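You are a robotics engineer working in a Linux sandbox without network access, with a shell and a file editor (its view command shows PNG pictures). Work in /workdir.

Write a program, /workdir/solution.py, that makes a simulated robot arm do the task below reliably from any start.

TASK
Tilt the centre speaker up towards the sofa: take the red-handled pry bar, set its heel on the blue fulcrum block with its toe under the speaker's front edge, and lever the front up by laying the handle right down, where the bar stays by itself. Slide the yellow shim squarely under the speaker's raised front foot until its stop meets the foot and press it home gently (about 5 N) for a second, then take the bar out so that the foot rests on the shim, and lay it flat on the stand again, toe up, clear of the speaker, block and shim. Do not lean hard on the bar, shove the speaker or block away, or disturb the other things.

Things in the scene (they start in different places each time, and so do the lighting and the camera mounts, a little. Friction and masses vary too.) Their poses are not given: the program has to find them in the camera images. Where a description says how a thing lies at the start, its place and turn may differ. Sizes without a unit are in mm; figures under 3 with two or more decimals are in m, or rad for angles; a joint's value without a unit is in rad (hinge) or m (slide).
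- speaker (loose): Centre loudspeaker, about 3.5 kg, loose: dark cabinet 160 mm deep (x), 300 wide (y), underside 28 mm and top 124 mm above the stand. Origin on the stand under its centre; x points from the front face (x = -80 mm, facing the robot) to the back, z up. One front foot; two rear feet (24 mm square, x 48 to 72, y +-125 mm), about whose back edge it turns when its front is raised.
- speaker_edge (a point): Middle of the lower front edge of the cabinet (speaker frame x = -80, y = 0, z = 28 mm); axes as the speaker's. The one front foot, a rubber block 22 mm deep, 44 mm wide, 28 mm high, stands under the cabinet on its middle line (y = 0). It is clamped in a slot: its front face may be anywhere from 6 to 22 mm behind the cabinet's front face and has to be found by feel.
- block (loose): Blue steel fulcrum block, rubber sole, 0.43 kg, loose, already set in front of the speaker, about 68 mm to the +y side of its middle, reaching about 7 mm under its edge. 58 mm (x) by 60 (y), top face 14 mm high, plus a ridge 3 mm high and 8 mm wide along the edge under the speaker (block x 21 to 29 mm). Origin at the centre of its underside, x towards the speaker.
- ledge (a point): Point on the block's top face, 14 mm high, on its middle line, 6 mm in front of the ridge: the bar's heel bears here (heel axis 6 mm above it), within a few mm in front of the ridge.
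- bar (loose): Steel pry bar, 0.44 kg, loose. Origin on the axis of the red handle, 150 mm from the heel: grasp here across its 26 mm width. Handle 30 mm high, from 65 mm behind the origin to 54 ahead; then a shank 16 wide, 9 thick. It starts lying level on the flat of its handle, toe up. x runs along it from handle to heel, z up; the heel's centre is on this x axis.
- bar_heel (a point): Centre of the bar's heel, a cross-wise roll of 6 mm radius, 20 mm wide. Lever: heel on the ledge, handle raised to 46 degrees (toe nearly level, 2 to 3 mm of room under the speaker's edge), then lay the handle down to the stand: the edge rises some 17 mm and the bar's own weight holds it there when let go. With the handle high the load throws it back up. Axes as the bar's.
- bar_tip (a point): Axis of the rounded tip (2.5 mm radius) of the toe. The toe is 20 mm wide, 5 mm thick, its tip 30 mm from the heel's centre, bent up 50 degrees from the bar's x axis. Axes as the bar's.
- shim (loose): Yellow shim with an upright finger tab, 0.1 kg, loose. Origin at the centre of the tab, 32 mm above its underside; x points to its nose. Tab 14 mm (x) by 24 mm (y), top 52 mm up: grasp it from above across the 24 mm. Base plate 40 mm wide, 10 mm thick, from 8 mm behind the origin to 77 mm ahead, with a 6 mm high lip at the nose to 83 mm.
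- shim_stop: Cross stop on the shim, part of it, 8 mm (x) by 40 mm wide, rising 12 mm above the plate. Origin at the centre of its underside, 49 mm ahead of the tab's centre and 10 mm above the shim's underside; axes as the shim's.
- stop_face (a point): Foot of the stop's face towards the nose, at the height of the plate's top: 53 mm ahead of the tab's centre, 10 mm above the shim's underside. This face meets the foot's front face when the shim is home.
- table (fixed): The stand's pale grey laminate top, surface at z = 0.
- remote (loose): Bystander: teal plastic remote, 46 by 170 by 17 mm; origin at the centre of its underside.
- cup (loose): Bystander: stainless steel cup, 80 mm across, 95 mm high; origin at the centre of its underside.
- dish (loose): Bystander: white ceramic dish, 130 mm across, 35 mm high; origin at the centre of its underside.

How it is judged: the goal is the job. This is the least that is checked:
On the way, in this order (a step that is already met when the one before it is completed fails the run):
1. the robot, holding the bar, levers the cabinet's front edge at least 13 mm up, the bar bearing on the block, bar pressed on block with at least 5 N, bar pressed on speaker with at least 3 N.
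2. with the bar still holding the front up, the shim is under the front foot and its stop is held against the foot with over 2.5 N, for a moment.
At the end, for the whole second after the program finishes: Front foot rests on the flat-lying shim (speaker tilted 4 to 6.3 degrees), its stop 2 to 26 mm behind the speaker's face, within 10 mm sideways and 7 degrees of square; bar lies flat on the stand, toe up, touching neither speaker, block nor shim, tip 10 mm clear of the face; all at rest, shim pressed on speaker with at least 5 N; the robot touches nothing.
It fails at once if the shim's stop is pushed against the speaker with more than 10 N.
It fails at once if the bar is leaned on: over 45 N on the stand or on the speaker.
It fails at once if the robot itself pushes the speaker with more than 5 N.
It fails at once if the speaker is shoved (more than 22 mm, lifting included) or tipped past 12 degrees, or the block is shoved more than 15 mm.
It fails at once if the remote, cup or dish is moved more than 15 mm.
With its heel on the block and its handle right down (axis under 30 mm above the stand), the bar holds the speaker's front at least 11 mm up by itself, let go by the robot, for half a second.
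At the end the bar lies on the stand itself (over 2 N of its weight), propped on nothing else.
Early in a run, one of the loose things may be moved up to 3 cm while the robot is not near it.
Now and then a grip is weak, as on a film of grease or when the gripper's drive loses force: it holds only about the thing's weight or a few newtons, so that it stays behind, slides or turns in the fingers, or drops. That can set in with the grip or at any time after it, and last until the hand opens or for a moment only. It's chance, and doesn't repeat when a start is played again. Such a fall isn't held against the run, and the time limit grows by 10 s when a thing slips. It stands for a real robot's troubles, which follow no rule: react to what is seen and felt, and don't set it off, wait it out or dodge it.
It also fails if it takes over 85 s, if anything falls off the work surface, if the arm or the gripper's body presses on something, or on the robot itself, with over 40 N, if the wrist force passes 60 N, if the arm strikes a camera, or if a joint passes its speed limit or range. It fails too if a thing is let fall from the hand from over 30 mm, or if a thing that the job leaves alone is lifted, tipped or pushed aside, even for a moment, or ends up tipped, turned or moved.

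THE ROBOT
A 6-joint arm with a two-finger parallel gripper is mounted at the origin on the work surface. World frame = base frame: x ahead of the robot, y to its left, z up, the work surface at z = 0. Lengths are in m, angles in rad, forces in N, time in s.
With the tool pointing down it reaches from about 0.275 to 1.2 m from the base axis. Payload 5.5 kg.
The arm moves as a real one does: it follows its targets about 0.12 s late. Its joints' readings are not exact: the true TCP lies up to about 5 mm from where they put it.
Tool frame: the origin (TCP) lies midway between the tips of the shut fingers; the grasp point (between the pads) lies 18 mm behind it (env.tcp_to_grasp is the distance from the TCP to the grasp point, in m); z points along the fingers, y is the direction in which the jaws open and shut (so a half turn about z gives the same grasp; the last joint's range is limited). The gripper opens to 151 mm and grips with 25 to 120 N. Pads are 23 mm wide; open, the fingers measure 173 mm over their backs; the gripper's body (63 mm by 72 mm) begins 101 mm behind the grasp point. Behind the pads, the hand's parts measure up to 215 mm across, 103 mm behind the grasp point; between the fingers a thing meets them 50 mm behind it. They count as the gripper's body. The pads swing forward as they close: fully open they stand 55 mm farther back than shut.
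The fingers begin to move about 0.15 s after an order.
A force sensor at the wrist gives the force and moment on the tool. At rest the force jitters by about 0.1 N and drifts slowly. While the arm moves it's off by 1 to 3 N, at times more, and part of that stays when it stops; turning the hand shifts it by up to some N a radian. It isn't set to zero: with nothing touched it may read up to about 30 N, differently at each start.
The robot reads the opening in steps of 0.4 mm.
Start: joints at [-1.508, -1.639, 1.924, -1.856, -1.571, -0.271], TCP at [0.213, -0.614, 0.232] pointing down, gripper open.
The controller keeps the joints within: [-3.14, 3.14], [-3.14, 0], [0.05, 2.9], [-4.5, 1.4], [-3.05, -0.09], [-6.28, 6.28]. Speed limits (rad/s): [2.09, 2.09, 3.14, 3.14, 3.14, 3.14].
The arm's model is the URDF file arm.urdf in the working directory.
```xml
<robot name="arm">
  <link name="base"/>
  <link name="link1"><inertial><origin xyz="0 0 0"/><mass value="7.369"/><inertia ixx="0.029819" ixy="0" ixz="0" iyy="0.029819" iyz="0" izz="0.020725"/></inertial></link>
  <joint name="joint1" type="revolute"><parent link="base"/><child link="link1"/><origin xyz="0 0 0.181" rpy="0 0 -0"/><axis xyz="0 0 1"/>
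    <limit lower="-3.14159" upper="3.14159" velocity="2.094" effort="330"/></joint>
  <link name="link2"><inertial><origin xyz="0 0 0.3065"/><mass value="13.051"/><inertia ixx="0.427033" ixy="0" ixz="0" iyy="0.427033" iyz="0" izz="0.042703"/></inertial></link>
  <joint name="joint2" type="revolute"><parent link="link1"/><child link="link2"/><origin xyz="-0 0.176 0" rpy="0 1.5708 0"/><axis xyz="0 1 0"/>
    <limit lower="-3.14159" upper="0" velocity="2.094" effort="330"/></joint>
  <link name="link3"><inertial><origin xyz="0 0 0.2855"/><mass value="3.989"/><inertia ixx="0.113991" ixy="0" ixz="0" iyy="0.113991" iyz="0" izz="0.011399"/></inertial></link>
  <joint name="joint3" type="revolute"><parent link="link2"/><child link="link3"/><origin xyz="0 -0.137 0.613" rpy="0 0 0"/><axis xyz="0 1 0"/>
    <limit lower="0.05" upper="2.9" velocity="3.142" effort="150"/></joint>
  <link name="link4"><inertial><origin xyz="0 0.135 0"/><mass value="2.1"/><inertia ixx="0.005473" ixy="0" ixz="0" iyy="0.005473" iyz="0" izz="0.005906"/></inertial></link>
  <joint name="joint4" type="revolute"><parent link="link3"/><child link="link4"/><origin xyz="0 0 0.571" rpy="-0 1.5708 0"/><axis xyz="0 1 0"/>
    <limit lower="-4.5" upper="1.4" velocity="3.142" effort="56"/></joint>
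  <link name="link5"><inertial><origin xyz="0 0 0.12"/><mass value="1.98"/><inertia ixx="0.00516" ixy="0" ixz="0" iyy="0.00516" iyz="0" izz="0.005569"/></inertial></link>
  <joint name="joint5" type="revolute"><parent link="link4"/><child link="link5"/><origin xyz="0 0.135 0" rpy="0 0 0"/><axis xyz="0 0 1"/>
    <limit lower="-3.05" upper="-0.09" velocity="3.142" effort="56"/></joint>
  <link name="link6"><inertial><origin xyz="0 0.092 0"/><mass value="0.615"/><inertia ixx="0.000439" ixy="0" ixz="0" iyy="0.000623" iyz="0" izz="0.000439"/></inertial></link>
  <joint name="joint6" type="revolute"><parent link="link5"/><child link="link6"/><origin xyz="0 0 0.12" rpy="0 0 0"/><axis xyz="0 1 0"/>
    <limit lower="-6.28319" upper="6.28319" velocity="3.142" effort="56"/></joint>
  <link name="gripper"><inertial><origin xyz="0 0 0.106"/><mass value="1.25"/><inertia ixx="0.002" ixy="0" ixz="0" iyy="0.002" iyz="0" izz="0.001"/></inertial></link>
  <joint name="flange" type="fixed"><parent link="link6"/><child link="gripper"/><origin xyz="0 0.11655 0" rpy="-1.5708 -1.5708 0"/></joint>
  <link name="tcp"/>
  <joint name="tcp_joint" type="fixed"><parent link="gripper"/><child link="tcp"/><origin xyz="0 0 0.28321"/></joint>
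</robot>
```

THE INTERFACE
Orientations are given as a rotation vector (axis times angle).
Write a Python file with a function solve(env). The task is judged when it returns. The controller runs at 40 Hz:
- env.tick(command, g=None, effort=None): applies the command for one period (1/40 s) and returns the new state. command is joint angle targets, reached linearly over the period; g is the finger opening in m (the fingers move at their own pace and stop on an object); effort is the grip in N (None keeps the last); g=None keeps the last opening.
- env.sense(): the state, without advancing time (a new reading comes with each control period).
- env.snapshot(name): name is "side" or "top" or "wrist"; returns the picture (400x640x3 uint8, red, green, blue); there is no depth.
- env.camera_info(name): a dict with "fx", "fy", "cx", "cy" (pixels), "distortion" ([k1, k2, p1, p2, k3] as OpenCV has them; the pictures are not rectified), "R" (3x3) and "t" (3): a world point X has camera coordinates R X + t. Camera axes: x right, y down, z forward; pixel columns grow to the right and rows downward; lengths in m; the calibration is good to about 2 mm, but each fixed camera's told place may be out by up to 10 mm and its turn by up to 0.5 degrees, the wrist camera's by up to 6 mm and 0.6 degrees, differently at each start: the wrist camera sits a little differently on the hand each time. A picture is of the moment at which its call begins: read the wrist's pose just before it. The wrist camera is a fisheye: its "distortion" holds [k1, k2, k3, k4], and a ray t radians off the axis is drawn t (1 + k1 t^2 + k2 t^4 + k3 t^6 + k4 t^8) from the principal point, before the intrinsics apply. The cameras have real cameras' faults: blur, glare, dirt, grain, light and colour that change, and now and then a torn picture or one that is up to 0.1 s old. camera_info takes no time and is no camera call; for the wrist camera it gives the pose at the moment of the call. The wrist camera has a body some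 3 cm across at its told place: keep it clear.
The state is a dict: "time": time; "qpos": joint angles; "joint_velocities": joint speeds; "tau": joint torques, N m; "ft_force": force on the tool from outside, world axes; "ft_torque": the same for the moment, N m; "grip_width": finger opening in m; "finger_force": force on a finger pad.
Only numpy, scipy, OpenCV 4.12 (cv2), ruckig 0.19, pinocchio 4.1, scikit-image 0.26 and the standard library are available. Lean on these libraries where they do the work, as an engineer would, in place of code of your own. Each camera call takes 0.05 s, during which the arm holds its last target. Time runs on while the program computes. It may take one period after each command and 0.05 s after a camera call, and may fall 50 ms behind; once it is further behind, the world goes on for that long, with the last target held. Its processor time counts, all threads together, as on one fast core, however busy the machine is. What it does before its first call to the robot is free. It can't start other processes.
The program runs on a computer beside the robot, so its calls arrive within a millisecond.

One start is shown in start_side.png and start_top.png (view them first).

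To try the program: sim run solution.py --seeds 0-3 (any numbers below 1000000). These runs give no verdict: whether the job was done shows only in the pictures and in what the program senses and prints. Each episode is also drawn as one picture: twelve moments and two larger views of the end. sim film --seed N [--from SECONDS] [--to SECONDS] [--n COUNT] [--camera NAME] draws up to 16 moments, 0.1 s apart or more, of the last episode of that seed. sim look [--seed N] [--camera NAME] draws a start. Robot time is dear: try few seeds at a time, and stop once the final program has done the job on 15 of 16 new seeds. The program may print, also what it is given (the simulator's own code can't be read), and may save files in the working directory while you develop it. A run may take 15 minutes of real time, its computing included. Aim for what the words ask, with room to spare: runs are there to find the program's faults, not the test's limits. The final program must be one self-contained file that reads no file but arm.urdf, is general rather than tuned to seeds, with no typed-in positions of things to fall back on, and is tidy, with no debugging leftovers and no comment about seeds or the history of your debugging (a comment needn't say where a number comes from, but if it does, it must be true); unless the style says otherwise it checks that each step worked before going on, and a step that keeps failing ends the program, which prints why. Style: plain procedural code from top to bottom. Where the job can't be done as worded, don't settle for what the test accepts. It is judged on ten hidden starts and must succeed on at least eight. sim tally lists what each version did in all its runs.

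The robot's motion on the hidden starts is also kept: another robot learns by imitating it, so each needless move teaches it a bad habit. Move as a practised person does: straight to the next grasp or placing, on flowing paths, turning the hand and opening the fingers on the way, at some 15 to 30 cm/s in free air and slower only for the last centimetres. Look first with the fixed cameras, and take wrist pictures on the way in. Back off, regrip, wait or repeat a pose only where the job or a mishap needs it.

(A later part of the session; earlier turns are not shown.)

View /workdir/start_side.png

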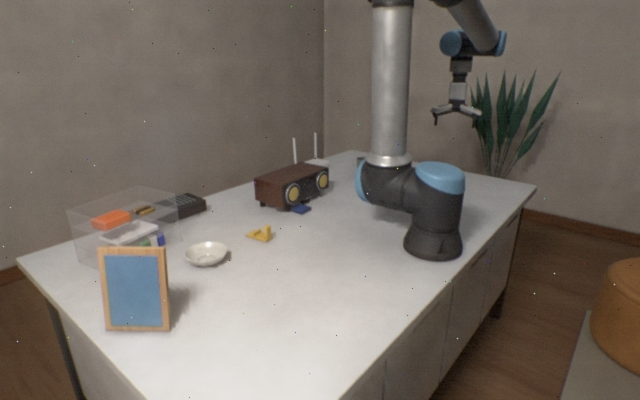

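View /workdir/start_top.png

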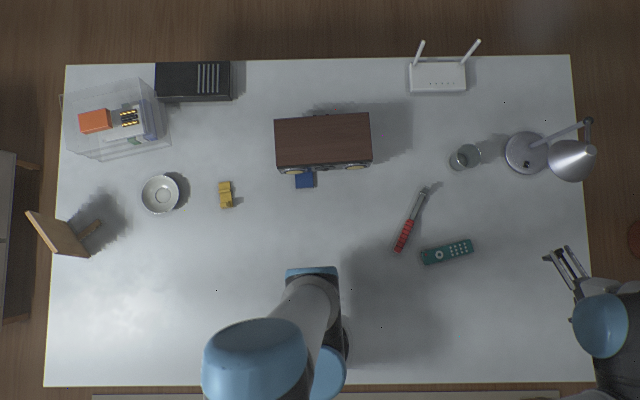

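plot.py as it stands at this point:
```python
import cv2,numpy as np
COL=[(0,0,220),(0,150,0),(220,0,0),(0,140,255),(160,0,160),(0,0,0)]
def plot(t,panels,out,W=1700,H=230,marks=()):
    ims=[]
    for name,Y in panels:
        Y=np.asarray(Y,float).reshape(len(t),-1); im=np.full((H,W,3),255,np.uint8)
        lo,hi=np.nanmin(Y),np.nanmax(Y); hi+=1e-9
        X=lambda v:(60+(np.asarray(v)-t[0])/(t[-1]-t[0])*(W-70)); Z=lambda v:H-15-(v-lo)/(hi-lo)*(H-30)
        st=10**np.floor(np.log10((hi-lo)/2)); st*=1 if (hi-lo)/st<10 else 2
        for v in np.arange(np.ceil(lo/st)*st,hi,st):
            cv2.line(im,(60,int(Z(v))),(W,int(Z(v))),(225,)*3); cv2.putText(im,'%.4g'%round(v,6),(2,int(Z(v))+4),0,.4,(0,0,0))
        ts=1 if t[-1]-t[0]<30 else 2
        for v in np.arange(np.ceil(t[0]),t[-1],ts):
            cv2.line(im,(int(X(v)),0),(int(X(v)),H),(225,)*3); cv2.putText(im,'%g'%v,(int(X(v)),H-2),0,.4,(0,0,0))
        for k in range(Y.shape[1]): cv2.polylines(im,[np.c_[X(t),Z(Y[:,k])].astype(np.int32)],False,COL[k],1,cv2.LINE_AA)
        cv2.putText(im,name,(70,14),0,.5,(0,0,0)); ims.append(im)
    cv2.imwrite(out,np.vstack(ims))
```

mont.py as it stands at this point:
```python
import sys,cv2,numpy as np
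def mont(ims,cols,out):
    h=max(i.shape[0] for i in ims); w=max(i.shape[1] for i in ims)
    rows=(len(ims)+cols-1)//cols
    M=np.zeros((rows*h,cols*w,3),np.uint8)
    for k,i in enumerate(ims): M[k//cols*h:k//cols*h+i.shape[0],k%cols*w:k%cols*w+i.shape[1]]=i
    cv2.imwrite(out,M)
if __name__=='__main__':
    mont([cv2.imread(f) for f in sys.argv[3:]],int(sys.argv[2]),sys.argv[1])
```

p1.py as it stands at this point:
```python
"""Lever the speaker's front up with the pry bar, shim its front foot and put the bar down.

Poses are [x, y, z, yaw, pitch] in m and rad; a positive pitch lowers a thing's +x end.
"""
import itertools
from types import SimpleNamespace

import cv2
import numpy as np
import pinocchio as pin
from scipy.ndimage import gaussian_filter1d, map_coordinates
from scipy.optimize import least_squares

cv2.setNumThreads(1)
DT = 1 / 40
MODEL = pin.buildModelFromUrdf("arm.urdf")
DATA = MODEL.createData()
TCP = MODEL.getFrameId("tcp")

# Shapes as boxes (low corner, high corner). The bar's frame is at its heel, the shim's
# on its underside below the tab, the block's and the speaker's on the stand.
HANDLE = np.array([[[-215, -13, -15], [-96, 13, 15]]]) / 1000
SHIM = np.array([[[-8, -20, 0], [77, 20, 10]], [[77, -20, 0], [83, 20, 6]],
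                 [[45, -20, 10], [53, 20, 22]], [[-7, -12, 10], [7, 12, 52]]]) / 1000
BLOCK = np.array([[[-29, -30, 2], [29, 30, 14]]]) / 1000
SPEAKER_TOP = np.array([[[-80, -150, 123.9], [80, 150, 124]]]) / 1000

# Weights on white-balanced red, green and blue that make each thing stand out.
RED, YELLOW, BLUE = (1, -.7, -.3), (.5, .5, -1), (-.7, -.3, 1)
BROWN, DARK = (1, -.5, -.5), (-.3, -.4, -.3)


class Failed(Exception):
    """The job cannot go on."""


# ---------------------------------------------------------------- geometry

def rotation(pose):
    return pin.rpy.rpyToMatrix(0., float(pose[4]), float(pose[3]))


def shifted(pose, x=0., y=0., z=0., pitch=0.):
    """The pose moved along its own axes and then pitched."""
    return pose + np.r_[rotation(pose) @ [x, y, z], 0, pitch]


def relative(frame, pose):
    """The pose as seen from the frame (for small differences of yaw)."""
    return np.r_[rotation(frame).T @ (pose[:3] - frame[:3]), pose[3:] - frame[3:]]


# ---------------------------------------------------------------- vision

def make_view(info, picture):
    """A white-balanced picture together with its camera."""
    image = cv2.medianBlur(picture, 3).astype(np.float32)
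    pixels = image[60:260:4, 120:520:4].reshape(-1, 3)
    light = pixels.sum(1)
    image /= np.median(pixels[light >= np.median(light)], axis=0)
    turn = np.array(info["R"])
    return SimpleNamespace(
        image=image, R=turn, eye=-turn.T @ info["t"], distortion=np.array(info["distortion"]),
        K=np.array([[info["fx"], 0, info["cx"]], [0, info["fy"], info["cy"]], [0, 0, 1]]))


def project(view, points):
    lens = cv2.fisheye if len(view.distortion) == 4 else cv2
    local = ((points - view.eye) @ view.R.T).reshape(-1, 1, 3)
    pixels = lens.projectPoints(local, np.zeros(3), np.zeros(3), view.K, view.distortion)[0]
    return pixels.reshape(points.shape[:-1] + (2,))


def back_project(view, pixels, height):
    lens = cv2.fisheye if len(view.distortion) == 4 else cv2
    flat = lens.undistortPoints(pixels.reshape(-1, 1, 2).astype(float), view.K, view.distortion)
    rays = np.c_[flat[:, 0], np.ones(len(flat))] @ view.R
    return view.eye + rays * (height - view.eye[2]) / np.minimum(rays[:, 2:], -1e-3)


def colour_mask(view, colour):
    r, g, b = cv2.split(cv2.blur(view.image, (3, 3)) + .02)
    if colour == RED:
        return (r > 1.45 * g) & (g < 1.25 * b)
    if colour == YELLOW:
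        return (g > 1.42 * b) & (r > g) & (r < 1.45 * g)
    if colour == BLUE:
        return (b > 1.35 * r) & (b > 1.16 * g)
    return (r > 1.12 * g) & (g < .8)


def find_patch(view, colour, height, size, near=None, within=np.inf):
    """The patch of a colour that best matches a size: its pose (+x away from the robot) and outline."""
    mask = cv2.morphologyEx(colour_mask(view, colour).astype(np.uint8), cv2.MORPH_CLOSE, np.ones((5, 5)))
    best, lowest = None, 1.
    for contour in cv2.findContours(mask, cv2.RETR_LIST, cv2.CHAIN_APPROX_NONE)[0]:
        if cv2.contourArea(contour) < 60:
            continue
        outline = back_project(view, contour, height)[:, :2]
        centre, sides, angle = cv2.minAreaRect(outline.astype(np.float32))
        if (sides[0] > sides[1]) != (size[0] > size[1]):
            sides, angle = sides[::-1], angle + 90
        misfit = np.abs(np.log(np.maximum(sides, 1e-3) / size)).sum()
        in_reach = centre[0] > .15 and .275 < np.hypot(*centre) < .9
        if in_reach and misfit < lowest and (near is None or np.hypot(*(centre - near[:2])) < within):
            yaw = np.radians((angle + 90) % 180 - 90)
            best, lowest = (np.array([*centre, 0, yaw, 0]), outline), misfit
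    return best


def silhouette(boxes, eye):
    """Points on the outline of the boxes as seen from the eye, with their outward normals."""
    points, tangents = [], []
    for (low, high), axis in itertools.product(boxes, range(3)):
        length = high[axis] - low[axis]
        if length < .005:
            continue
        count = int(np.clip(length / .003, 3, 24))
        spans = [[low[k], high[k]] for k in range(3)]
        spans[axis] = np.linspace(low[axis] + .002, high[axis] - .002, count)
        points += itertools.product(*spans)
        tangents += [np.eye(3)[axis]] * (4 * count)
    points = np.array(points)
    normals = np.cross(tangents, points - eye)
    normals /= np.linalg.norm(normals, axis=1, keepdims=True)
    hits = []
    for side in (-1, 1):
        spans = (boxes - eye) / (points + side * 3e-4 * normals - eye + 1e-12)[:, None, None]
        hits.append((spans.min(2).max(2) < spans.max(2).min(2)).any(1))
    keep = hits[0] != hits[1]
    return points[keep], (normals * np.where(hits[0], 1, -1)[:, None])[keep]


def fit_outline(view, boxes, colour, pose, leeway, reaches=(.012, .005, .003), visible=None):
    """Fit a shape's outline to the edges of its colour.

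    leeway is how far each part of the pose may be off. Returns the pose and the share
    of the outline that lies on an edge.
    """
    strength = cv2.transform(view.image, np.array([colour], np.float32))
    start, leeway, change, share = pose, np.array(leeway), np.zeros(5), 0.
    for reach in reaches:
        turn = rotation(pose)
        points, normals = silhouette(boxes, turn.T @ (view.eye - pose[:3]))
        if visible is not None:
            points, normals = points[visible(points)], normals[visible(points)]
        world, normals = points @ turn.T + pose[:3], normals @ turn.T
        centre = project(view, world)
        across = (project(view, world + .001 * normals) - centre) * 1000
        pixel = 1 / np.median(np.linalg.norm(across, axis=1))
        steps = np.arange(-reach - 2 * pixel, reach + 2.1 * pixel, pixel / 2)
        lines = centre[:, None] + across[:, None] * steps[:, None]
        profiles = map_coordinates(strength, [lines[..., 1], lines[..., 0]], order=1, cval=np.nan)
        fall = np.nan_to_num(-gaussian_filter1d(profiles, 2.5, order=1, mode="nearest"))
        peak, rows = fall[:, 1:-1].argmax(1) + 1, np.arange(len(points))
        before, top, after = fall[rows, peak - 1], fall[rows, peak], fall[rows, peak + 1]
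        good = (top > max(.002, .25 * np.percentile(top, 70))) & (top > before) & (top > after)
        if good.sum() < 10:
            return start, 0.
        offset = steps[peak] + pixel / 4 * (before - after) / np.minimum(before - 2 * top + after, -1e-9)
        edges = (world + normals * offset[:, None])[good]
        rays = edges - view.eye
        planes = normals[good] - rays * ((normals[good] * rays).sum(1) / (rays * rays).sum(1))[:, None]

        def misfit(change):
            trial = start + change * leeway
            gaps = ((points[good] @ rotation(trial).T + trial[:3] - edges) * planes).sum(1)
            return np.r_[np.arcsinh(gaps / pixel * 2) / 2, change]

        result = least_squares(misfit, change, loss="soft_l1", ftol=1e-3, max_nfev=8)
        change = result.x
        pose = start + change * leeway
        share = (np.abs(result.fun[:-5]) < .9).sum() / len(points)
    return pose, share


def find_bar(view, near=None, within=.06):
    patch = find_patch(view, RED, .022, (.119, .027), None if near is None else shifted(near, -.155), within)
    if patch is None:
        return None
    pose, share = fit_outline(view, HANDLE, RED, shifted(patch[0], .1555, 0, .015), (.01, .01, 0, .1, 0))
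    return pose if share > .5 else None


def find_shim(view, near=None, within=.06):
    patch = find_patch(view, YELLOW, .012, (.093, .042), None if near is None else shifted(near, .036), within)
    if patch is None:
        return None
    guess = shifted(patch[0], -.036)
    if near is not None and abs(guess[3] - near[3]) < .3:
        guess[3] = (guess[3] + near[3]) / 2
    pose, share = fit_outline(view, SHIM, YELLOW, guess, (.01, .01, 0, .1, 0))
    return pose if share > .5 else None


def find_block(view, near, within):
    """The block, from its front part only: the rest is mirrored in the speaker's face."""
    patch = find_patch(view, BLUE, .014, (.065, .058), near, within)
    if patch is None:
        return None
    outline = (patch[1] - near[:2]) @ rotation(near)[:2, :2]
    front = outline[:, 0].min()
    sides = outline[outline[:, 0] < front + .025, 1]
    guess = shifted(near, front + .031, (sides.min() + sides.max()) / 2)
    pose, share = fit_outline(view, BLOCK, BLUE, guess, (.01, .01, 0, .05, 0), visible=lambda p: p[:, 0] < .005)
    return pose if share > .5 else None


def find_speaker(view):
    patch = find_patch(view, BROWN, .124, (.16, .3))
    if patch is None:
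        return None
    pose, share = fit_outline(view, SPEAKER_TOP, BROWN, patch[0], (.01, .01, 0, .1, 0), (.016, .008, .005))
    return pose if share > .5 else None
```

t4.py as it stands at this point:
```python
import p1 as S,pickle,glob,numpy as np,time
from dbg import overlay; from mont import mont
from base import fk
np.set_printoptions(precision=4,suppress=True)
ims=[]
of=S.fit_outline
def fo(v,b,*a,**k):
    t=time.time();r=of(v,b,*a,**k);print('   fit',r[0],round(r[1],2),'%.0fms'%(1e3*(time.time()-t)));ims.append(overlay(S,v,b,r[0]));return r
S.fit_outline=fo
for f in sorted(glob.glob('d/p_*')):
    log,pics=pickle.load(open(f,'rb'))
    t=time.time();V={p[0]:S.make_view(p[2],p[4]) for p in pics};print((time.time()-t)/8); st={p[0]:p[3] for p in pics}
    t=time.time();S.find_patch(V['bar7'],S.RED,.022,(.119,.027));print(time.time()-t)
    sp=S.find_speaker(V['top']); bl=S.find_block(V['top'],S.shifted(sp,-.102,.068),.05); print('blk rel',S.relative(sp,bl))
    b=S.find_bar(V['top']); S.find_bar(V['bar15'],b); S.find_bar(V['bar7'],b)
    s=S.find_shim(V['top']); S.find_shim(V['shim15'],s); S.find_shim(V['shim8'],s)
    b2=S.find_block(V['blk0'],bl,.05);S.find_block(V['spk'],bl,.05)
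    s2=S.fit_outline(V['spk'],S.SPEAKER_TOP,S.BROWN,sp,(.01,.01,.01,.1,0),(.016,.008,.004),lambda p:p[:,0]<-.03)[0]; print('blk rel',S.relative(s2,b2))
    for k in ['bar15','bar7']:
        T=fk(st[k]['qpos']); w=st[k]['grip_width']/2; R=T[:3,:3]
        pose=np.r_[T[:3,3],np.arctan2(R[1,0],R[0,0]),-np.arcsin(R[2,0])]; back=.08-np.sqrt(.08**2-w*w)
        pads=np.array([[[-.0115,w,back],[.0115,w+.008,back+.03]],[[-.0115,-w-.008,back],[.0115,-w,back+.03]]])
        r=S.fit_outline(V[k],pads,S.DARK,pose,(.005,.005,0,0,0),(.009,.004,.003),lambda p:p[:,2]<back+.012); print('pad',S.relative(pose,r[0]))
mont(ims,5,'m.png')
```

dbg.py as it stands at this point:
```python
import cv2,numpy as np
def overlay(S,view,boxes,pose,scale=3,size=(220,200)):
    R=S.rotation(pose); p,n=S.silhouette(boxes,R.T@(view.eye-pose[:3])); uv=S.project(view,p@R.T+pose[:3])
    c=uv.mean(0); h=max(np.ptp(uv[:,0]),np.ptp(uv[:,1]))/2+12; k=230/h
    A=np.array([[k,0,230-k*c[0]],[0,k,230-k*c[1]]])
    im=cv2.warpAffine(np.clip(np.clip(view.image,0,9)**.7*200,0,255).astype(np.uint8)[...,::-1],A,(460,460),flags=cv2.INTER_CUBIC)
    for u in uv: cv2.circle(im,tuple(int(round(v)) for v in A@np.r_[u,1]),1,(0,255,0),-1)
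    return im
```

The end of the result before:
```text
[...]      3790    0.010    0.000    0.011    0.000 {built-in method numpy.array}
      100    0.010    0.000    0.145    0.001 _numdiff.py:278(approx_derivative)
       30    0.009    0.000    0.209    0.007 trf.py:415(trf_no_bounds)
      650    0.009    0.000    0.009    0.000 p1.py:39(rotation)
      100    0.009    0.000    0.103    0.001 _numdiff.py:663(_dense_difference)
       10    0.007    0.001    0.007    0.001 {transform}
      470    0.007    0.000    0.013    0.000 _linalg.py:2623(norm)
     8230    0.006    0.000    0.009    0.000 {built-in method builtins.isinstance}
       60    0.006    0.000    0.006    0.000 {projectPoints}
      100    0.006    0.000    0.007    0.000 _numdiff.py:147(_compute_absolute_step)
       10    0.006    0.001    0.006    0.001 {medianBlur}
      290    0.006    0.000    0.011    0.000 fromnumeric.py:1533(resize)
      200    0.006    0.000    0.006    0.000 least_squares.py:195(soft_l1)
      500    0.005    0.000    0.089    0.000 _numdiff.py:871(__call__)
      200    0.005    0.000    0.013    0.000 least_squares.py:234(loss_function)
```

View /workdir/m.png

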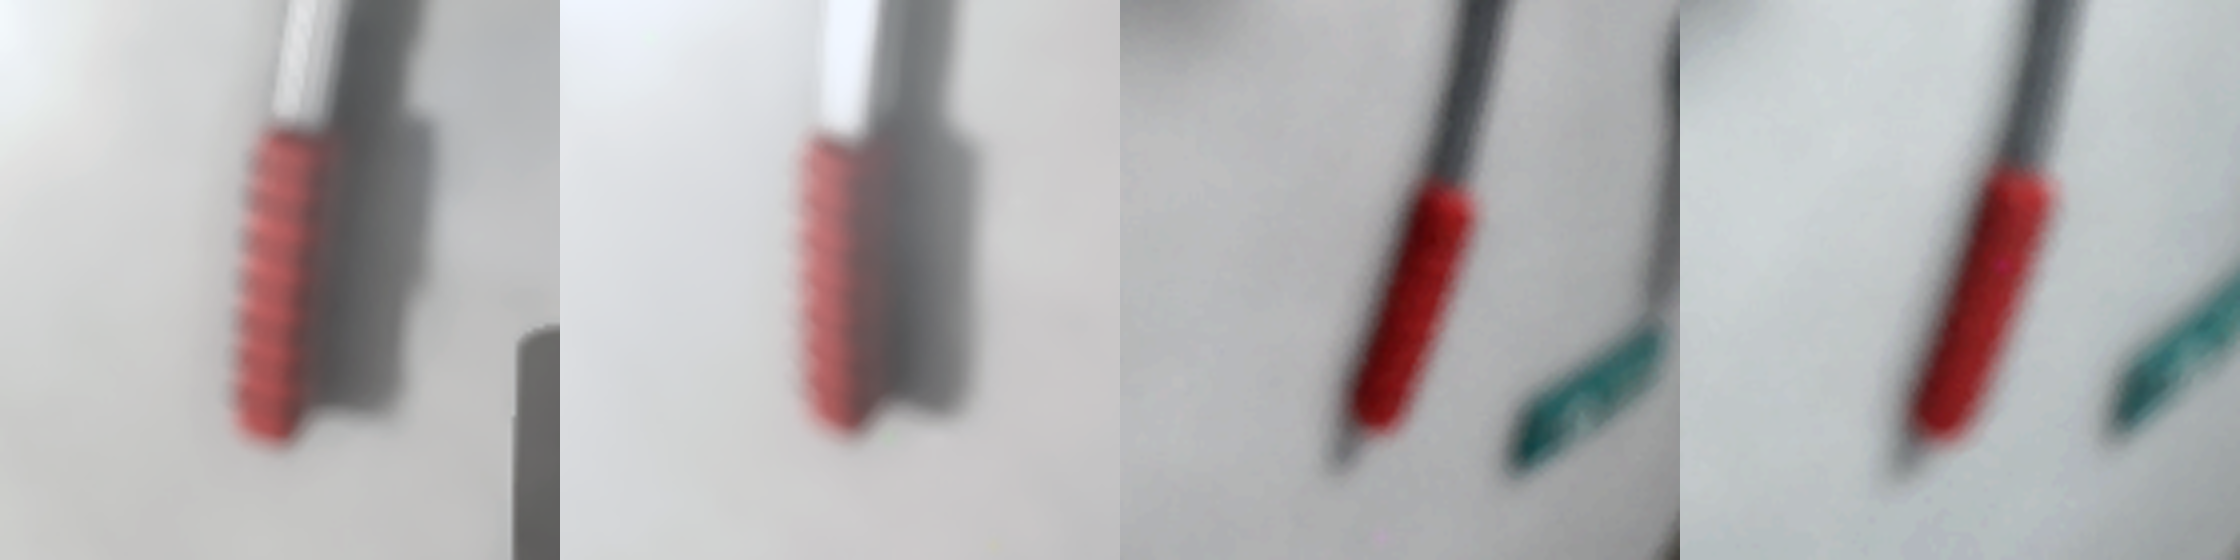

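```bash
cd /workdir; python3 - <<'E'
s=open('p1.py').read()
def rep(a,b):
    global s
    assert s.count(a)==1,a
    s=s.replace(a,b)
rep("HANDLE = np.array([[[-215, -13, -15], [-96, 13, 15]]]) / 1000","HANDLE = np.array([[[-215, -12, -3], [-96, 12, 3]], [[-211, -6, -13], [-100, 6, 13]]]) / 1000")
rep("[[[-80, -150, 123.9], [80, 150, 124]]]) / 1000","[[[-72, -150, 123.9], [80, 150, 124]]]) / 1000  # the wood, behind the black front")
rep("from scipy.ndimage import gaussian_filter1d, map_coordinates\nfrom scipy.optimize import least_squares","from scipy.ndimage import gaussian_filter1d, map_coordinates")
rep("import itertools\n","import itertools\nfrom collections import deque\n")
rep('''    """A white-balanced picture together with its camera."""
    image = cv2.medianBlur(picture, 3).astype(np.float32)
    pixels = image[60:260:4, 120:520:4].reshape(-1, 3)
    light = pixels.sum(1)
    image /= np.median(pixels[light >= np.median(light)], axis=0)
''','''    """A picture together with its camera and the colour of the stand."""
    image = cv2.medianBlur(picture, 3)
    pixels = image[60:260:6, 120:520:6].reshape(-1, 3)
    light = pixels.sum(1)
    white = np.maximum(np.median(pixels[light >= np.median(light)], axis=0), 1).astype(np.float32)
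''')
rep("image=image, R=turn,","image=image, white=white, R=turn,")
rep('''def colour_mask(view, colour):
    r, g, b = cv2.split(cv2.blur(view.image, (3, 3)) + .02)
''','''def colour_mask(view, colour, stride):
    image = cv2.blur(view.image, (3, 3))[::stride, ::stride]
    r, g, b = (image[..., k] / view.white[k] + .02 for k in range(3))
''')
rep('''    mask = cv2.morphologyEx(colour_mask(view, colour).astype(np.uint8), cv2.MORPH_CLOSE, np.ones((5, 5)))
''','''    stride = 2 if len(view.distortion) == 4 else 1
    mask = cv2.morphologyEx(colour_mask(view, colour, stride).astype(np.uint8), cv2.MORPH_CLOSE, np.ones((5, 5)))
''')
rep("back_project(view, contour, height)","back_project(view, contour * stride, height)")
rep("    strength = cv2.transform(view.image, np.array([colour], np.float32))\n","")
rep('''        profiles = map_coordinates(strength, [lines[..., 1], lines[..., 0]], order=1, cval=np.nan)
''','''        profiles = sum(colour[k] / view.white[k] * map_coordinates(
            view.image[..., k], [lines[..., 1], lines[..., 0]], float, order=1, cval=np.nan) for k in range(3))
''')
a=s.index("        edges = (world + normals"); b=s.index("    return pose, share\n")
s=s[:a]+'''        arms, normals = world[good] - pose[:3], normals[good]
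        slopes = np.c_[normals, np.cross(arms, normals) @ np.c_[[0, 0, 1], turn[:, 1]]] * leeway / pixel
        wanted = offset[good] / pixel + slopes @ change
        weights = np.ones(len(wanted))
        for _ in range(8):
            change = np.linalg.solve(slopes.T * weights @ slopes + np.eye(5), slopes.T * weights @ wanted)
            misfit = wanted - slopes @ change
            weights = 1 / (1 + (misfit / 1.2) ** 2)
        pose = start + change * leeway
        share = (np.abs(misfit) < 1.6).sum() / len(points)
'''+s[b:]
s+='''

def find_fingertips(view, hand, width):
    """How far from their known place the wrist camera sees the fingertips, along the hand's axes."""
    inner, outer = width / 2 + .0005, width / 2 + .0101
    tip = np.sqrt(.08 ** 2 - width ** 2 / 4) - .08
    pads = np.array([[[0, inner, -tip], [.0115, outer, .001 - tip]], [[0, -outer, -tip], [.0115, -inner, .001 - tip]]])
    known = shifted(hand, z=-GRASP_DEPTH)
    seen, share = fit_outline(view, pads, DARK, known, (.005, .005, 0, 0, 0), (.009, .004, .002),
                              lambda p: p[:, 0] > .001)
    return relative(known, seen)[:3] if share > .6 else None
'''
rep("TCP = MODEL.getFrameId(\"tcp\")\n","TCP = MODEL.getFrameId(\"tcp\")\nGRASP_DEPTH = .018\n")
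open('p1.py','w').write(s)
t=open('t4.py').read()
t=t[:t.index("        pose=np.r_")]+'''        pose=np.r_[T[:3,3],np.arctan2(R[1,0],R[0,0]),-np.arcsin(R[2,0])]; print('pad',S.find_fingertips(V[k],S.shifted(pose,z=.018),2*w))
mont(ims,6,'m.png')
'''
t=t.replace("['bar15','bar7']","['bar15','bar7','shim15']")
open('t4.py','w').write(t)
d=open('dbg.py').read().replace("np.clip(view.image,0,9)","(view.image/view.white)")
open('dbg.py','w').write(d)
E
python3 t4.py
```

```text
0.012001097202301025
0.028467893600463867
   fit [ 0.6694 -0.1003  0.     -0.1644  0.    ] 0.96 27ms
   fit [ 0.5841 -0.0129  0.     -0.2041  0.    ] 1.0 15ms
blk rel [-0.0984  0.0722  0.     -0.0397  0.    ]
   fit [ 0.5582  0.1126  0.015  -0.4305  0.    ] 0.93 22ms
   fit [ 0.5427  0.1105  0.015  -0.4302  0.    ] 0.94 23ms
   fit [ 0.5433  0.1112  0.015  -0.4268  0.    ] 0.93 28ms
   fit [ 0.4229 -0.2355  0.     -0.2399  0.    ] 0.99 30ms
   fit [ 0.4202 -0.2094  0.     -0.2461  0.    ] 0.95 29ms
   fit [ 0.4202 -0.2095  0.     -0.2457  0.    ] 0.88 28ms
   fit [ 0.5723 -0.0148  0.     -0.2107  0.    ] 1.0 16ms
   fit [ 0.572  -0.0142  0.     -0.2059  0.    ] 0.96 18ms
   fit [ 0.6603 -0.1018 -0.0015 -0.1592  0.    ] 1.0 21ms
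blk rel [-0.1007  0.072   0.0015 -0.0516  0.    ]
   fit [ 0.4108  0.1739  0.15   -0.429  -0.15  ] 0.73 14ms
pad [-0.0042 -0.0021  0.0006]
   fit [ 0.4104  0.1736  0.07   -0.429  -0.1499] 0.67 15ms
pad [-0.0044 -0.0026  0.0007]
   fit [ 0.4196 -0.236   0.15   -0.2493 -0.2   ] 0.73 10ms
pad [-0.0042 -0.0021  0.0009]
0.002147883176803589
0.004862308502197266
   fit [0.6731 0.1564 0.     0.1765 0.    ] 0.97 23ms
   fit [0.5625 0.2067 0.     0.183  0.    ] 1.0 18ms
blk rel [-0.1     0.069   0.      0.0065  0.    ]
   fit [ 0.5444 -0.1705  0.015   0.1141  0.    ] 0.98 23ms
   fit [ 0.549  -0.1787  0.015   0.1319  0.    ] 1.0 18ms
   fit [ 0.5484 -0.1797  0.015   0.1323  0.    ] 0.98 21ms
   fit [ 0.4426  0.3504  0.     -0.1518  0.    ] 0.96 23ms
   fit [ 0.447   0.3439  0.     -0.1382  0.    ] 0.94 24ms
   fit [ 0.448   0.3437  0.     -0.1402  0.    ] 0.92 24ms
   fit [0.5681 0.2001 0.     0.1989 0.    ] 0.94 12ms
   fit [ 0.6823  0.1527 -0.0004  0.191   0.    ] 1.0 20ms
blk rel [-0.1031  0.0682  0.0004  0.0079  0.    ]
   fit [ 0.3852 -0.1846  0.15    0.1174 -0.15  ] 0.67 11ms
pad [-0.0031  0.0035  0.0005]
   fit [ 0.3851 -0.1848  0.07    0.1174 -0.15  ] 0.73 11ms
pad [-0.0032  0.0033  0.0005]
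   fit [ 0.442   0.3534  0.15   -0.19   -0.2   ] 0.73 12ms
pad [-0.003   0.0033  0.0006]
```

```bash
cd /workdir; sed -i 's/if share > .6 else None/if share > .5 else None/' p1.py
cat > p2.py <<'E'


# ---------------------------------------------------------------- motion

SMOOTHING = np.hanning(18)[1:-1] / np.hanning(18).sum()
DOWN = np.diag([1., -1., -1.])
BARE = (0., 0., 0., 0.)
BAR_GRIP = (-.150, 0., .012, -.15)
SHIM_GRIP = (0., 0., .039, -.2)
arm = SimpleNamespace()


def hand_pose(joints):
    """The pose of the grasp point; at zero pitch the fingers point down and the camera is ahead."""
    pin.framesForwardKinematics(MODEL, DATA, np.asarray(joints))
    tool = DATA.oMf[TCP]
    turn = tool.rotation
    return np.r_[tool.translation - GRASP_DEPTH * turn[:, 2], np.arctan2(turn[1, 0], turn[0, 0]), -np.arcsin(turn[2, 0])]


def solve_joints(hand, joints):
    target = pin.SE3(rotation(hand) @ DOWN, shifted(hand, z=-GRASP_DEPTH)[:3])
    for _ in range(3):
        jacobian = pin.computeFrameJacobian(MODEL, DATA, joints, TCP)
        error = pin.log6(pin.updateFramePlacement(MODEL, DATA, TCP).actInv(target)).vector
        joints = joints + np.linalg.solve(jacobian, error)
    return joints


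def start_arm(env):
    arm.env, arm.state = env, env.sense()
    arm.joints = np.array(arm.state["qpos"])
    arm.path, arm.trail = deque(), deque(maxlen=len(SMOOTHING))
    arm.forces = deque([np.array(arm.state["ft_force"])], maxlen=12)
    arm.opening, arm.effort, arm.camera_error = None, None, np.zeros(3)
    halt(hand_pose(arm.joints))


def halt(hand):
    arm.path.clear()
    arm.trail.extend([hand] * len(SMOOTHING))
    arm.give = np.zeros(5)


def commanded():
    return SMOOTHING @ np.array(arm.trail) + arm.give


def step():
    """One control period along the queued path, whose corners are rounded by a moving average."""
    arm.trail.append(arm.path.popleft() if arm.path else arm.trail[-1])
    arm.joints = solve_joints(commanded(), arm.joints)
    arm.state = arm.env.tick(arm.joints, g=arm.opening, effort=arm.effort)
    arm.forces.append(np.array(arm.state["ft_force"]))


def held_pose(hand, grip):
    return shifted(shifted(hand, pitch=-grip[3]), *(-np.array(grip[:3])))


def planned(grip=BARE):
    return held_pose(arm.path[-1] if arm.path else arm.trail[-1], grip)


def measured(grip=BARE):
    return held_pose(hand_pose(arm.state["qpos"]), grip)


def queue(target, grip, speed, turn_speed=1.):
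    """Queue a straight move of the thing that is, or will be, held with this grip."""
    start = planned(grip)
    change = target - start
    travel = max(np.linalg.norm(change[:3]), np.linalg.norm((shifted(target, *grip) - planned())[:3]))
    count = int(np.ceil(max(travel / speed, np.abs(change[3:]).max() / turn_speed) / DT))
    arm.path.extend(shifted(start + change * (k + 1) / count, *grip) for k in range(count))


def run(extra=0.):
    """Follow the queue to its end; the arm comes to rest about 0.45 s later."""
    for _ in range(len(arm.path) + round(extra / DT)):
        step()


def force(samples=2):
    return np.mean(list(arm.forces)[-samples:], axis=0)


def look(camera="wrist"):
    info = arm.env.camera_info(camera)
    hand = hand_pose(arm.env.sense()["qpos"])
    view = make_view(info, arm.env.snapshot(camera))
    view.hand = hand
    if camera == "wrist":
        view.eye -= rotation(hand) @ arm.camera_error
    return view


def at(frame, x, y, z, pitch=0.):
    return shifted(frame, x, y, z, pitch)


def close(width, effort):
    arm.opening, arm.effort = 0., effort
    run(.5)
    print("grip", arm.state["grip_width"], arm.state["finger_force"])


def solve(env):
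    start_arm(env)
    view = look("top")
    speaker, bar, shim = find_speaker(view), find_bar(view), find_shim(view)
    block = find_block(view, shifted(speaker, -.102, .068), .05)
    print(speaker, block, bar, shim)
    arm.opening = .054
    a, b = planned(), shifted(at(bar, 0, 0, .12), *BAR_GRIP)
    mid = (a + b) / 2
    if np.hypot(*mid[:2]) < .43:
        mid[:2] *= .43 / np.hypot(*mid[:2])
        queue(mid, BARE, .3)
    queue(b, BARE, .3)
    queue(at(bar, 0, 0, .06), BAR_GRIP, .12)
    run(.1)
    view = look()
    arm.camera_error = find_fingertips(view, view.hand, arm.state["grip_width"])
    view.eye -= rotation(view.hand) @ arm.camera_error
    bar = find_bar(view, bar)
    print("cam", arm.camera_error, "bar", bar)
    queue(at(bar, 0, 0, .035), BAR_GRIP, .12)
    queue(bar, BAR_GRIP, .08)
    run(.3)
    close(.026, 80)
    look()
    queue(at(bar, 0, 0, .035), BAR_GRIP, .12)
    rel = relative(block, bar)
    if rel[0] > -.05:
        queue(at(block, -.05, rel[1] * .8, .05), BAR_GRIP, .2)
    queue(at(block, -.05, np.sign(rel[1]) * .05, .055), BAR_GRIP, .22)
    run(.3)
    block = find_block(look(), block, .05)
    print("block", block)
    P = np.radians(46)
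    queue(at(block, -.032, 0, .04, P), BAR_GRIP, .18, .8)
    queue(at(block, -.02, 0, .028, P), BAR_GRIP, .06)
    run(.45)
    look()
    zero = force(4)
    print("down", arm.state["time"])
    queue(at(block, -.02, 0, .008, P), BAR_GRIP, .01)
    while arm.path and force()[2] - zero[2] < 3:
        step()
    halt(commanded())
    print("touch", arm.state["time"], relative(block, measured(BAR_GRIP)))
    R = rotation(block)
    queue(planned(BAR_GRIP) + np.r_[R[:, 0] * .048, 0, 0], BAR_GRIP, .014)
    while arm.path:
        f = R.T @ (force() - zero)
        arm.give[2] += (f[2] - 5) * .0003 * DT
        if f[0] < -6:
            break
        step()
    halt(commanded())
    heel = planned(BAR_GRIP)
    print("ridge", arm.state["time"], relative(block, measured(BAR_GRIP)))
    queue(np.r_[heel[:4], .04], BAR_GRIP, .2, .35)
    queue(np.r_[heel[:4], -.09], BAR_GRIP, .2, .08)
    while arm.path:
        f = R.T @ (force() - zero)
        if measured(BAR_GRIP)[4] > .04:
            arm.give[:3] += R @ [f[0] + 4, 0, f[2] - 3] * .0003 * DT
        elif f[2] > 10:
            break
        step()
    print("levered", arm.state["time"], relative(block, measured(BAR_GRIP)), arm.give)
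    halt(measured())
    look()
    lever = planned(BAR_GRIP)
    arm.opening = .054
    run(.35)
    queue(at(lever, 0, 0, .09), BAR_GRIP, .2)
    run(.1)
    view = look()
    queue(at(shim, 0, 0, .11), SHIM_GRIP, .28)
    queue(at(shim, 0, 0, .075), SHIM_GRIP, .12)
    run(.15)
    shim = find_shim(look(), shim)
    print("shim", shim)
    queue(at(shim, 0, 0, .05), SHIM_GRIP, .12)
    queue(shim, SHIM_GRIP, .09)
    run(.3)
    close(.024, 50)
    look()
    queue(at(shim, 0, 0, .045), SHIM_GRIP, .12)
    queue(at(speaker, -.19, 0, .045), SHIM_GRIP, .22)
    queue(at(speaker, -.18, 0, .012), SHIM_GRIP, .1)
    run(.4)
    view = look()
    tilt = .115
    up = shifted(shifted(speaker, .072, pitch=tilt), -.072)
    up, share = fit_outline(view, SPEAKER_TOP, BROWN, up, (.01, .01, .005, .05, 0), (.016, .008, .004), lambda p: p[:, 0] < -.03)
    print("up", up, share)
    pivot = shifted(up, .072)
    speaker = shifted(np.r_[pivot[:2], 0, pivot[3], 0], -.072)
    R = rotation(speaker)
    queue(at(speaker, -.168, 0, .007), SHIM_GRIP, .05)
    run(.45)
    zero = force(4)
    queue(at(speaker, -.168, 0, -.01), SHIM_GRIP, .006)
    while arm.path and force()[2] - zero[2] < 2.5:
        step()
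    halt(measured())
    print("touch", arm.state["time"], relative(speaker, measured(SHIM_GRIP)))
    z = planned(SHIM_GRIP)[2] + .0006
    queue(at(speaker, -.168, 0, z), SHIM_GRIP, .01)
    queue(at(speaker, -.134, 0, z), SHIM_GRIP, .04)
    run(.45)
    zero = force(4)
    queue(at(speaker, -.1, 0, z), SHIM_GRIP, .003)
    while arm.path and -(force() - zero) @ R[:, 0] < 2:
        step()
    halt(measured())
    print("stop", arm.state["time"], relative(speaker, measured(SHIM_GRIP)))
    for _ in range(80):
        arm.give[:3] += R[:, 0] * (5 + (force() - zero) @ R[:, 0]) * .00015 * DT
        step()
    halt(commanded())
    look()
    arm.opening = .054
    run(.35)
    queue(at(planned(SHIM_GRIP), -.01, 0, .06), SHIM_GRIP, .15)
    queue(at(lever, 0, 0, .06), BAR_GRIP, .2)
    run(.3)
    bar = find_bar(look(), lever)
    print("bar", bar, lever)
    queue(lever, BAR_GRIP, .09)
    run(.3)
    close(.026, 80)
    look()
    queue(np.r_[lever[:4], .55], BAR_GRIP, .2, .4)
    run(.2)
    queue(at(block, -.03, 0, lever[2] + .003, .55), BAR_GRIP, .06)
    queue(at(block, -.07, 0, .028, 0), BAR_GRIP, .15)
    run(.4)
    zero = force(4)
    queue(at(block, -.07, 0, .0, 0), BAR_GRIP, .015)
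    while arm.path and force()[2] - zero[2] < 5:
        step()
    halt(measured())
    print("laid", arm.state["time"], relative(block, measured(BAR_GRIP)))
    arm.opening = .054
    run(.35)
    queue(at(planned(BAR_GRIP), 0, 0, .08), BAR_GRIP, .2)
    run(.45)
    look()
E
cat > rec.py <<'E'


_solve = solve
def solve(env):
    import pickle, traceback, time, zlib
    np.set_printoptions(precision=4, suppress=True, linewidth=170)
    log, pics, infos = [], [], {}
    class Rec:
        tcp_to_grasp = env.tcp_to_grasp
        def sense(self): return env.sense()
        def camera_info(self, n):
            infos[n] = env.camera_info(n); return infos[n]
        def snapshot(self, n):
            s = env.sense(); im = env.snapshot(n); pics.append((n, infos[n], s, im)); return im
        def tick(self, q, g=None, effort=None):
            s = env.tick(q, g=g, effort=effort); log.append((q, s)); return s
    try:
        _solve(Rec())
    except Exception:
        print(traceback.format_exc())
    finally:
        name = 'd/r_%04d.pkl' % (zlib.crc32(np.asarray(infos['top']['t']).tobytes()) % 10000)
        pickle.dump((log, pics, getattr(arm, 'camera_error', None)), open(name, 'wb')); print(name)
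E
cat > pl.py <<'E'
import sys,pickle,numpy as np,cv2
import dev as S
from plot import plot; from mont import mont
log,pics,ce=pickle.load(open(f'd/r_{sys.argv[1]}.pkl','rb'))
t=np.array([s['time'] for q,s in log]); a,b=(float(sys.argv[2]),float(sys.argv[3])) if len(sys.argv)>2 else (0,999)
L=[l for l,u in zip(log,t) if a<=u<=b]; t=t[(t>=a)&(t<=b)]
H=np.array([S.hand_pose(s['qpos']) for q,s in L]); C=np.array([S.hand_pose(q) for q,s in L])
def loc(k): return np.array([S.rotation(np.r_[h[:4],0]).T@s[k] for h,(q,s) in zip(H,L)])
F=np.array([s['ft_force'] for q,s in L]); F-=F[:3].mean(0); F=np.array([S.rotation(np.r_[h[:4],0]).T@f for h,f in zip(H,F)])
T=loc('ft_torque'); T[:,1]+=float(sys.argv[4] if len(sys.argv)>4 else 3.14)*np.sin(H[:,4])
plot(t,[('F (x red, y green, z blue)',F),('T',T),('pos mm',(H[:,:3]-H[0,:3])*1e3),('speed',np.linalg.norm(np.gradient(H[:,:3],t,axis=0),axis=1)),('cmd-meas mm',np.clip((C-H)[:,:3]*1e3,-3,3)),('width, finger force, pitch deg',[[s['grip_width']*1e3,s['finger_force'],np.degrees(h[4])] for h,(q,s) in zip(H,L)])],'m.png')
ims=[]
for n,c,s,im in pics:
    if n=='wrist' and a<=s['time']<=b:
        v=S.make_view(c,im); i=np.clip(im/v.white*190,0,255).astype(np.uint8)[:330,120:520,::-1].copy(); cv2.putText(i,'%.2f'%s['time'],(5,20),0,.6,(0,0,255)); ims.append(i)
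if ims: mont(ims,4,'w.png')
E
cat p1.py p2.py rec.py > dev.py; sim run dev.py --seeds 2
```

```text
seed 2: stopped at 0.58 s: the force at the wrist passed 60 N (0.58 s)
  peaks (forces smoothed over 0.04 s; joint_speed as a share of its limit): {'wrist_N': 102.35, 'joint_speed': 1.07}
  printed:
    [ 0.6694 -0.1003  0.     -0.1644  0.    ] [ 0.5841 -0.0129  0.     -0.2041  0.    ] [ 0.5582  0.1126  0.015  -0.4305  0.    ] [ 0.4229 -0.2355  0.     -0.2399  0.    ]
    d/r_5849.pkl
seed 2 drawn, picture: /workdir/pics/film_4_2.png
1 run
```

```bash
cd /workdir; python3 - <<'E'
s=open('p2.py').read()
s=s.replace('''        jacobian = pin.computeFrameJacobian(MODEL, DATA, joints, TCP)
        error = pin.log6(pin.updateFramePlacement(MODEL, DATA, TCP).actInv(target)).vector
        joints = joints + np.linalg.solve(jacobian, error)
''','''        pin.framesForwardKinematics(MODEL, DATA, joints)
        error = pin.log6(DATA.oMf[TCP].actInv(target)).vector
        joints = joints + np.linalg.solve(pin.computeFrameJacobian(MODEL, DATA, joints, TCP), error)
''')
open('p2.py','w').write(s)
E
cat p1.py p2.py rec.py > dev.py; python3 -c "
import dev as S,numpy as np
q=np.array([-1.508, -1.639, 1.924, -1.856, -1.571, -0.271]);h=S.hand_pose(q);q2=S.solve_joints(h+.01,q);print(S.solve_joints(h,q)-q,S.hand_pose(q2)-h)
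assert np.abs(S.hand_pose(q2)-h-.01).max()<1e-5" && sim run dev.py --seeds 2
```

```text
[-1.48298055e-04 -3.96539971e-06 -1.11608662e-05  8.27178176e-05
  2.43273942e-04 -1.48292509e-04] [0.01 0.01 0.01 0.01 0.01]
seed 2: ran (45.28 s)
  peaks (forces smoothed over 0.04 s; joint_speed as a share of its limit): {'wrist_N': 33.5, 'joint_speed': 0.42}
  printed:
    [ 0.6694 -0.1003  0.     -0.1644  0.    ] [ 0.5841 -0.0129  0.     -0.2041  0.    ] [ 0.5582  0.1126  0.015  -0.4305  0.    ] [ 0.4229 -0.2355  0.     -0.2399  0.    ]
    cam [-0.0045 -0.0025  0.0007] bar [ 0.5483  0.1117  0.015  -0.4256  0.    ]
    grip 0.022008 82.11938425887851
    block [ 0.5783 -0.0139  0.     -0.2154  0.    ]
    down 7.95
    touch 8.725 [-0.0203  0.      0.0237  0.0001  0.8033]
    ridge 8.825 [-0.0208  0.      0.0229  0.0002  0.8042]
    levered 12.275 [-0.0177  0.      0.0224  0.     -0.0345] [ 0.0023 -0.0005 -0.0003  0.      0.    ]
    shim [ 0.4253 -0.2081  0.     -0.2469  0.    ]
    grip 0.022401 50.39767026901245
    up [ 0.6636 -0.0997 -0.0054 -0.1527  0.115 ] 0.2631578947368421
    touch 20.4 [-0.168  -0.      0.0003  0.     -0.0001]
    stop 33.125 [-0.1019 -0.      0.0006 -0.0001  0.0016]
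    bar [ 0.5614 -0.0097  0.015  -0.2199  0.    ] [ 0.561  -0.0101  0.0224 -0.2154 -0.0345]
    grip 0.022008 80.52494281033887
    laid 42.725 [-0.0703  0.      0.0168 -0.0001  0.0006]
    d/r_5849.pkl
seed 2 drawn, picture: /workdir/pics/film_5_2.png
1 run
```

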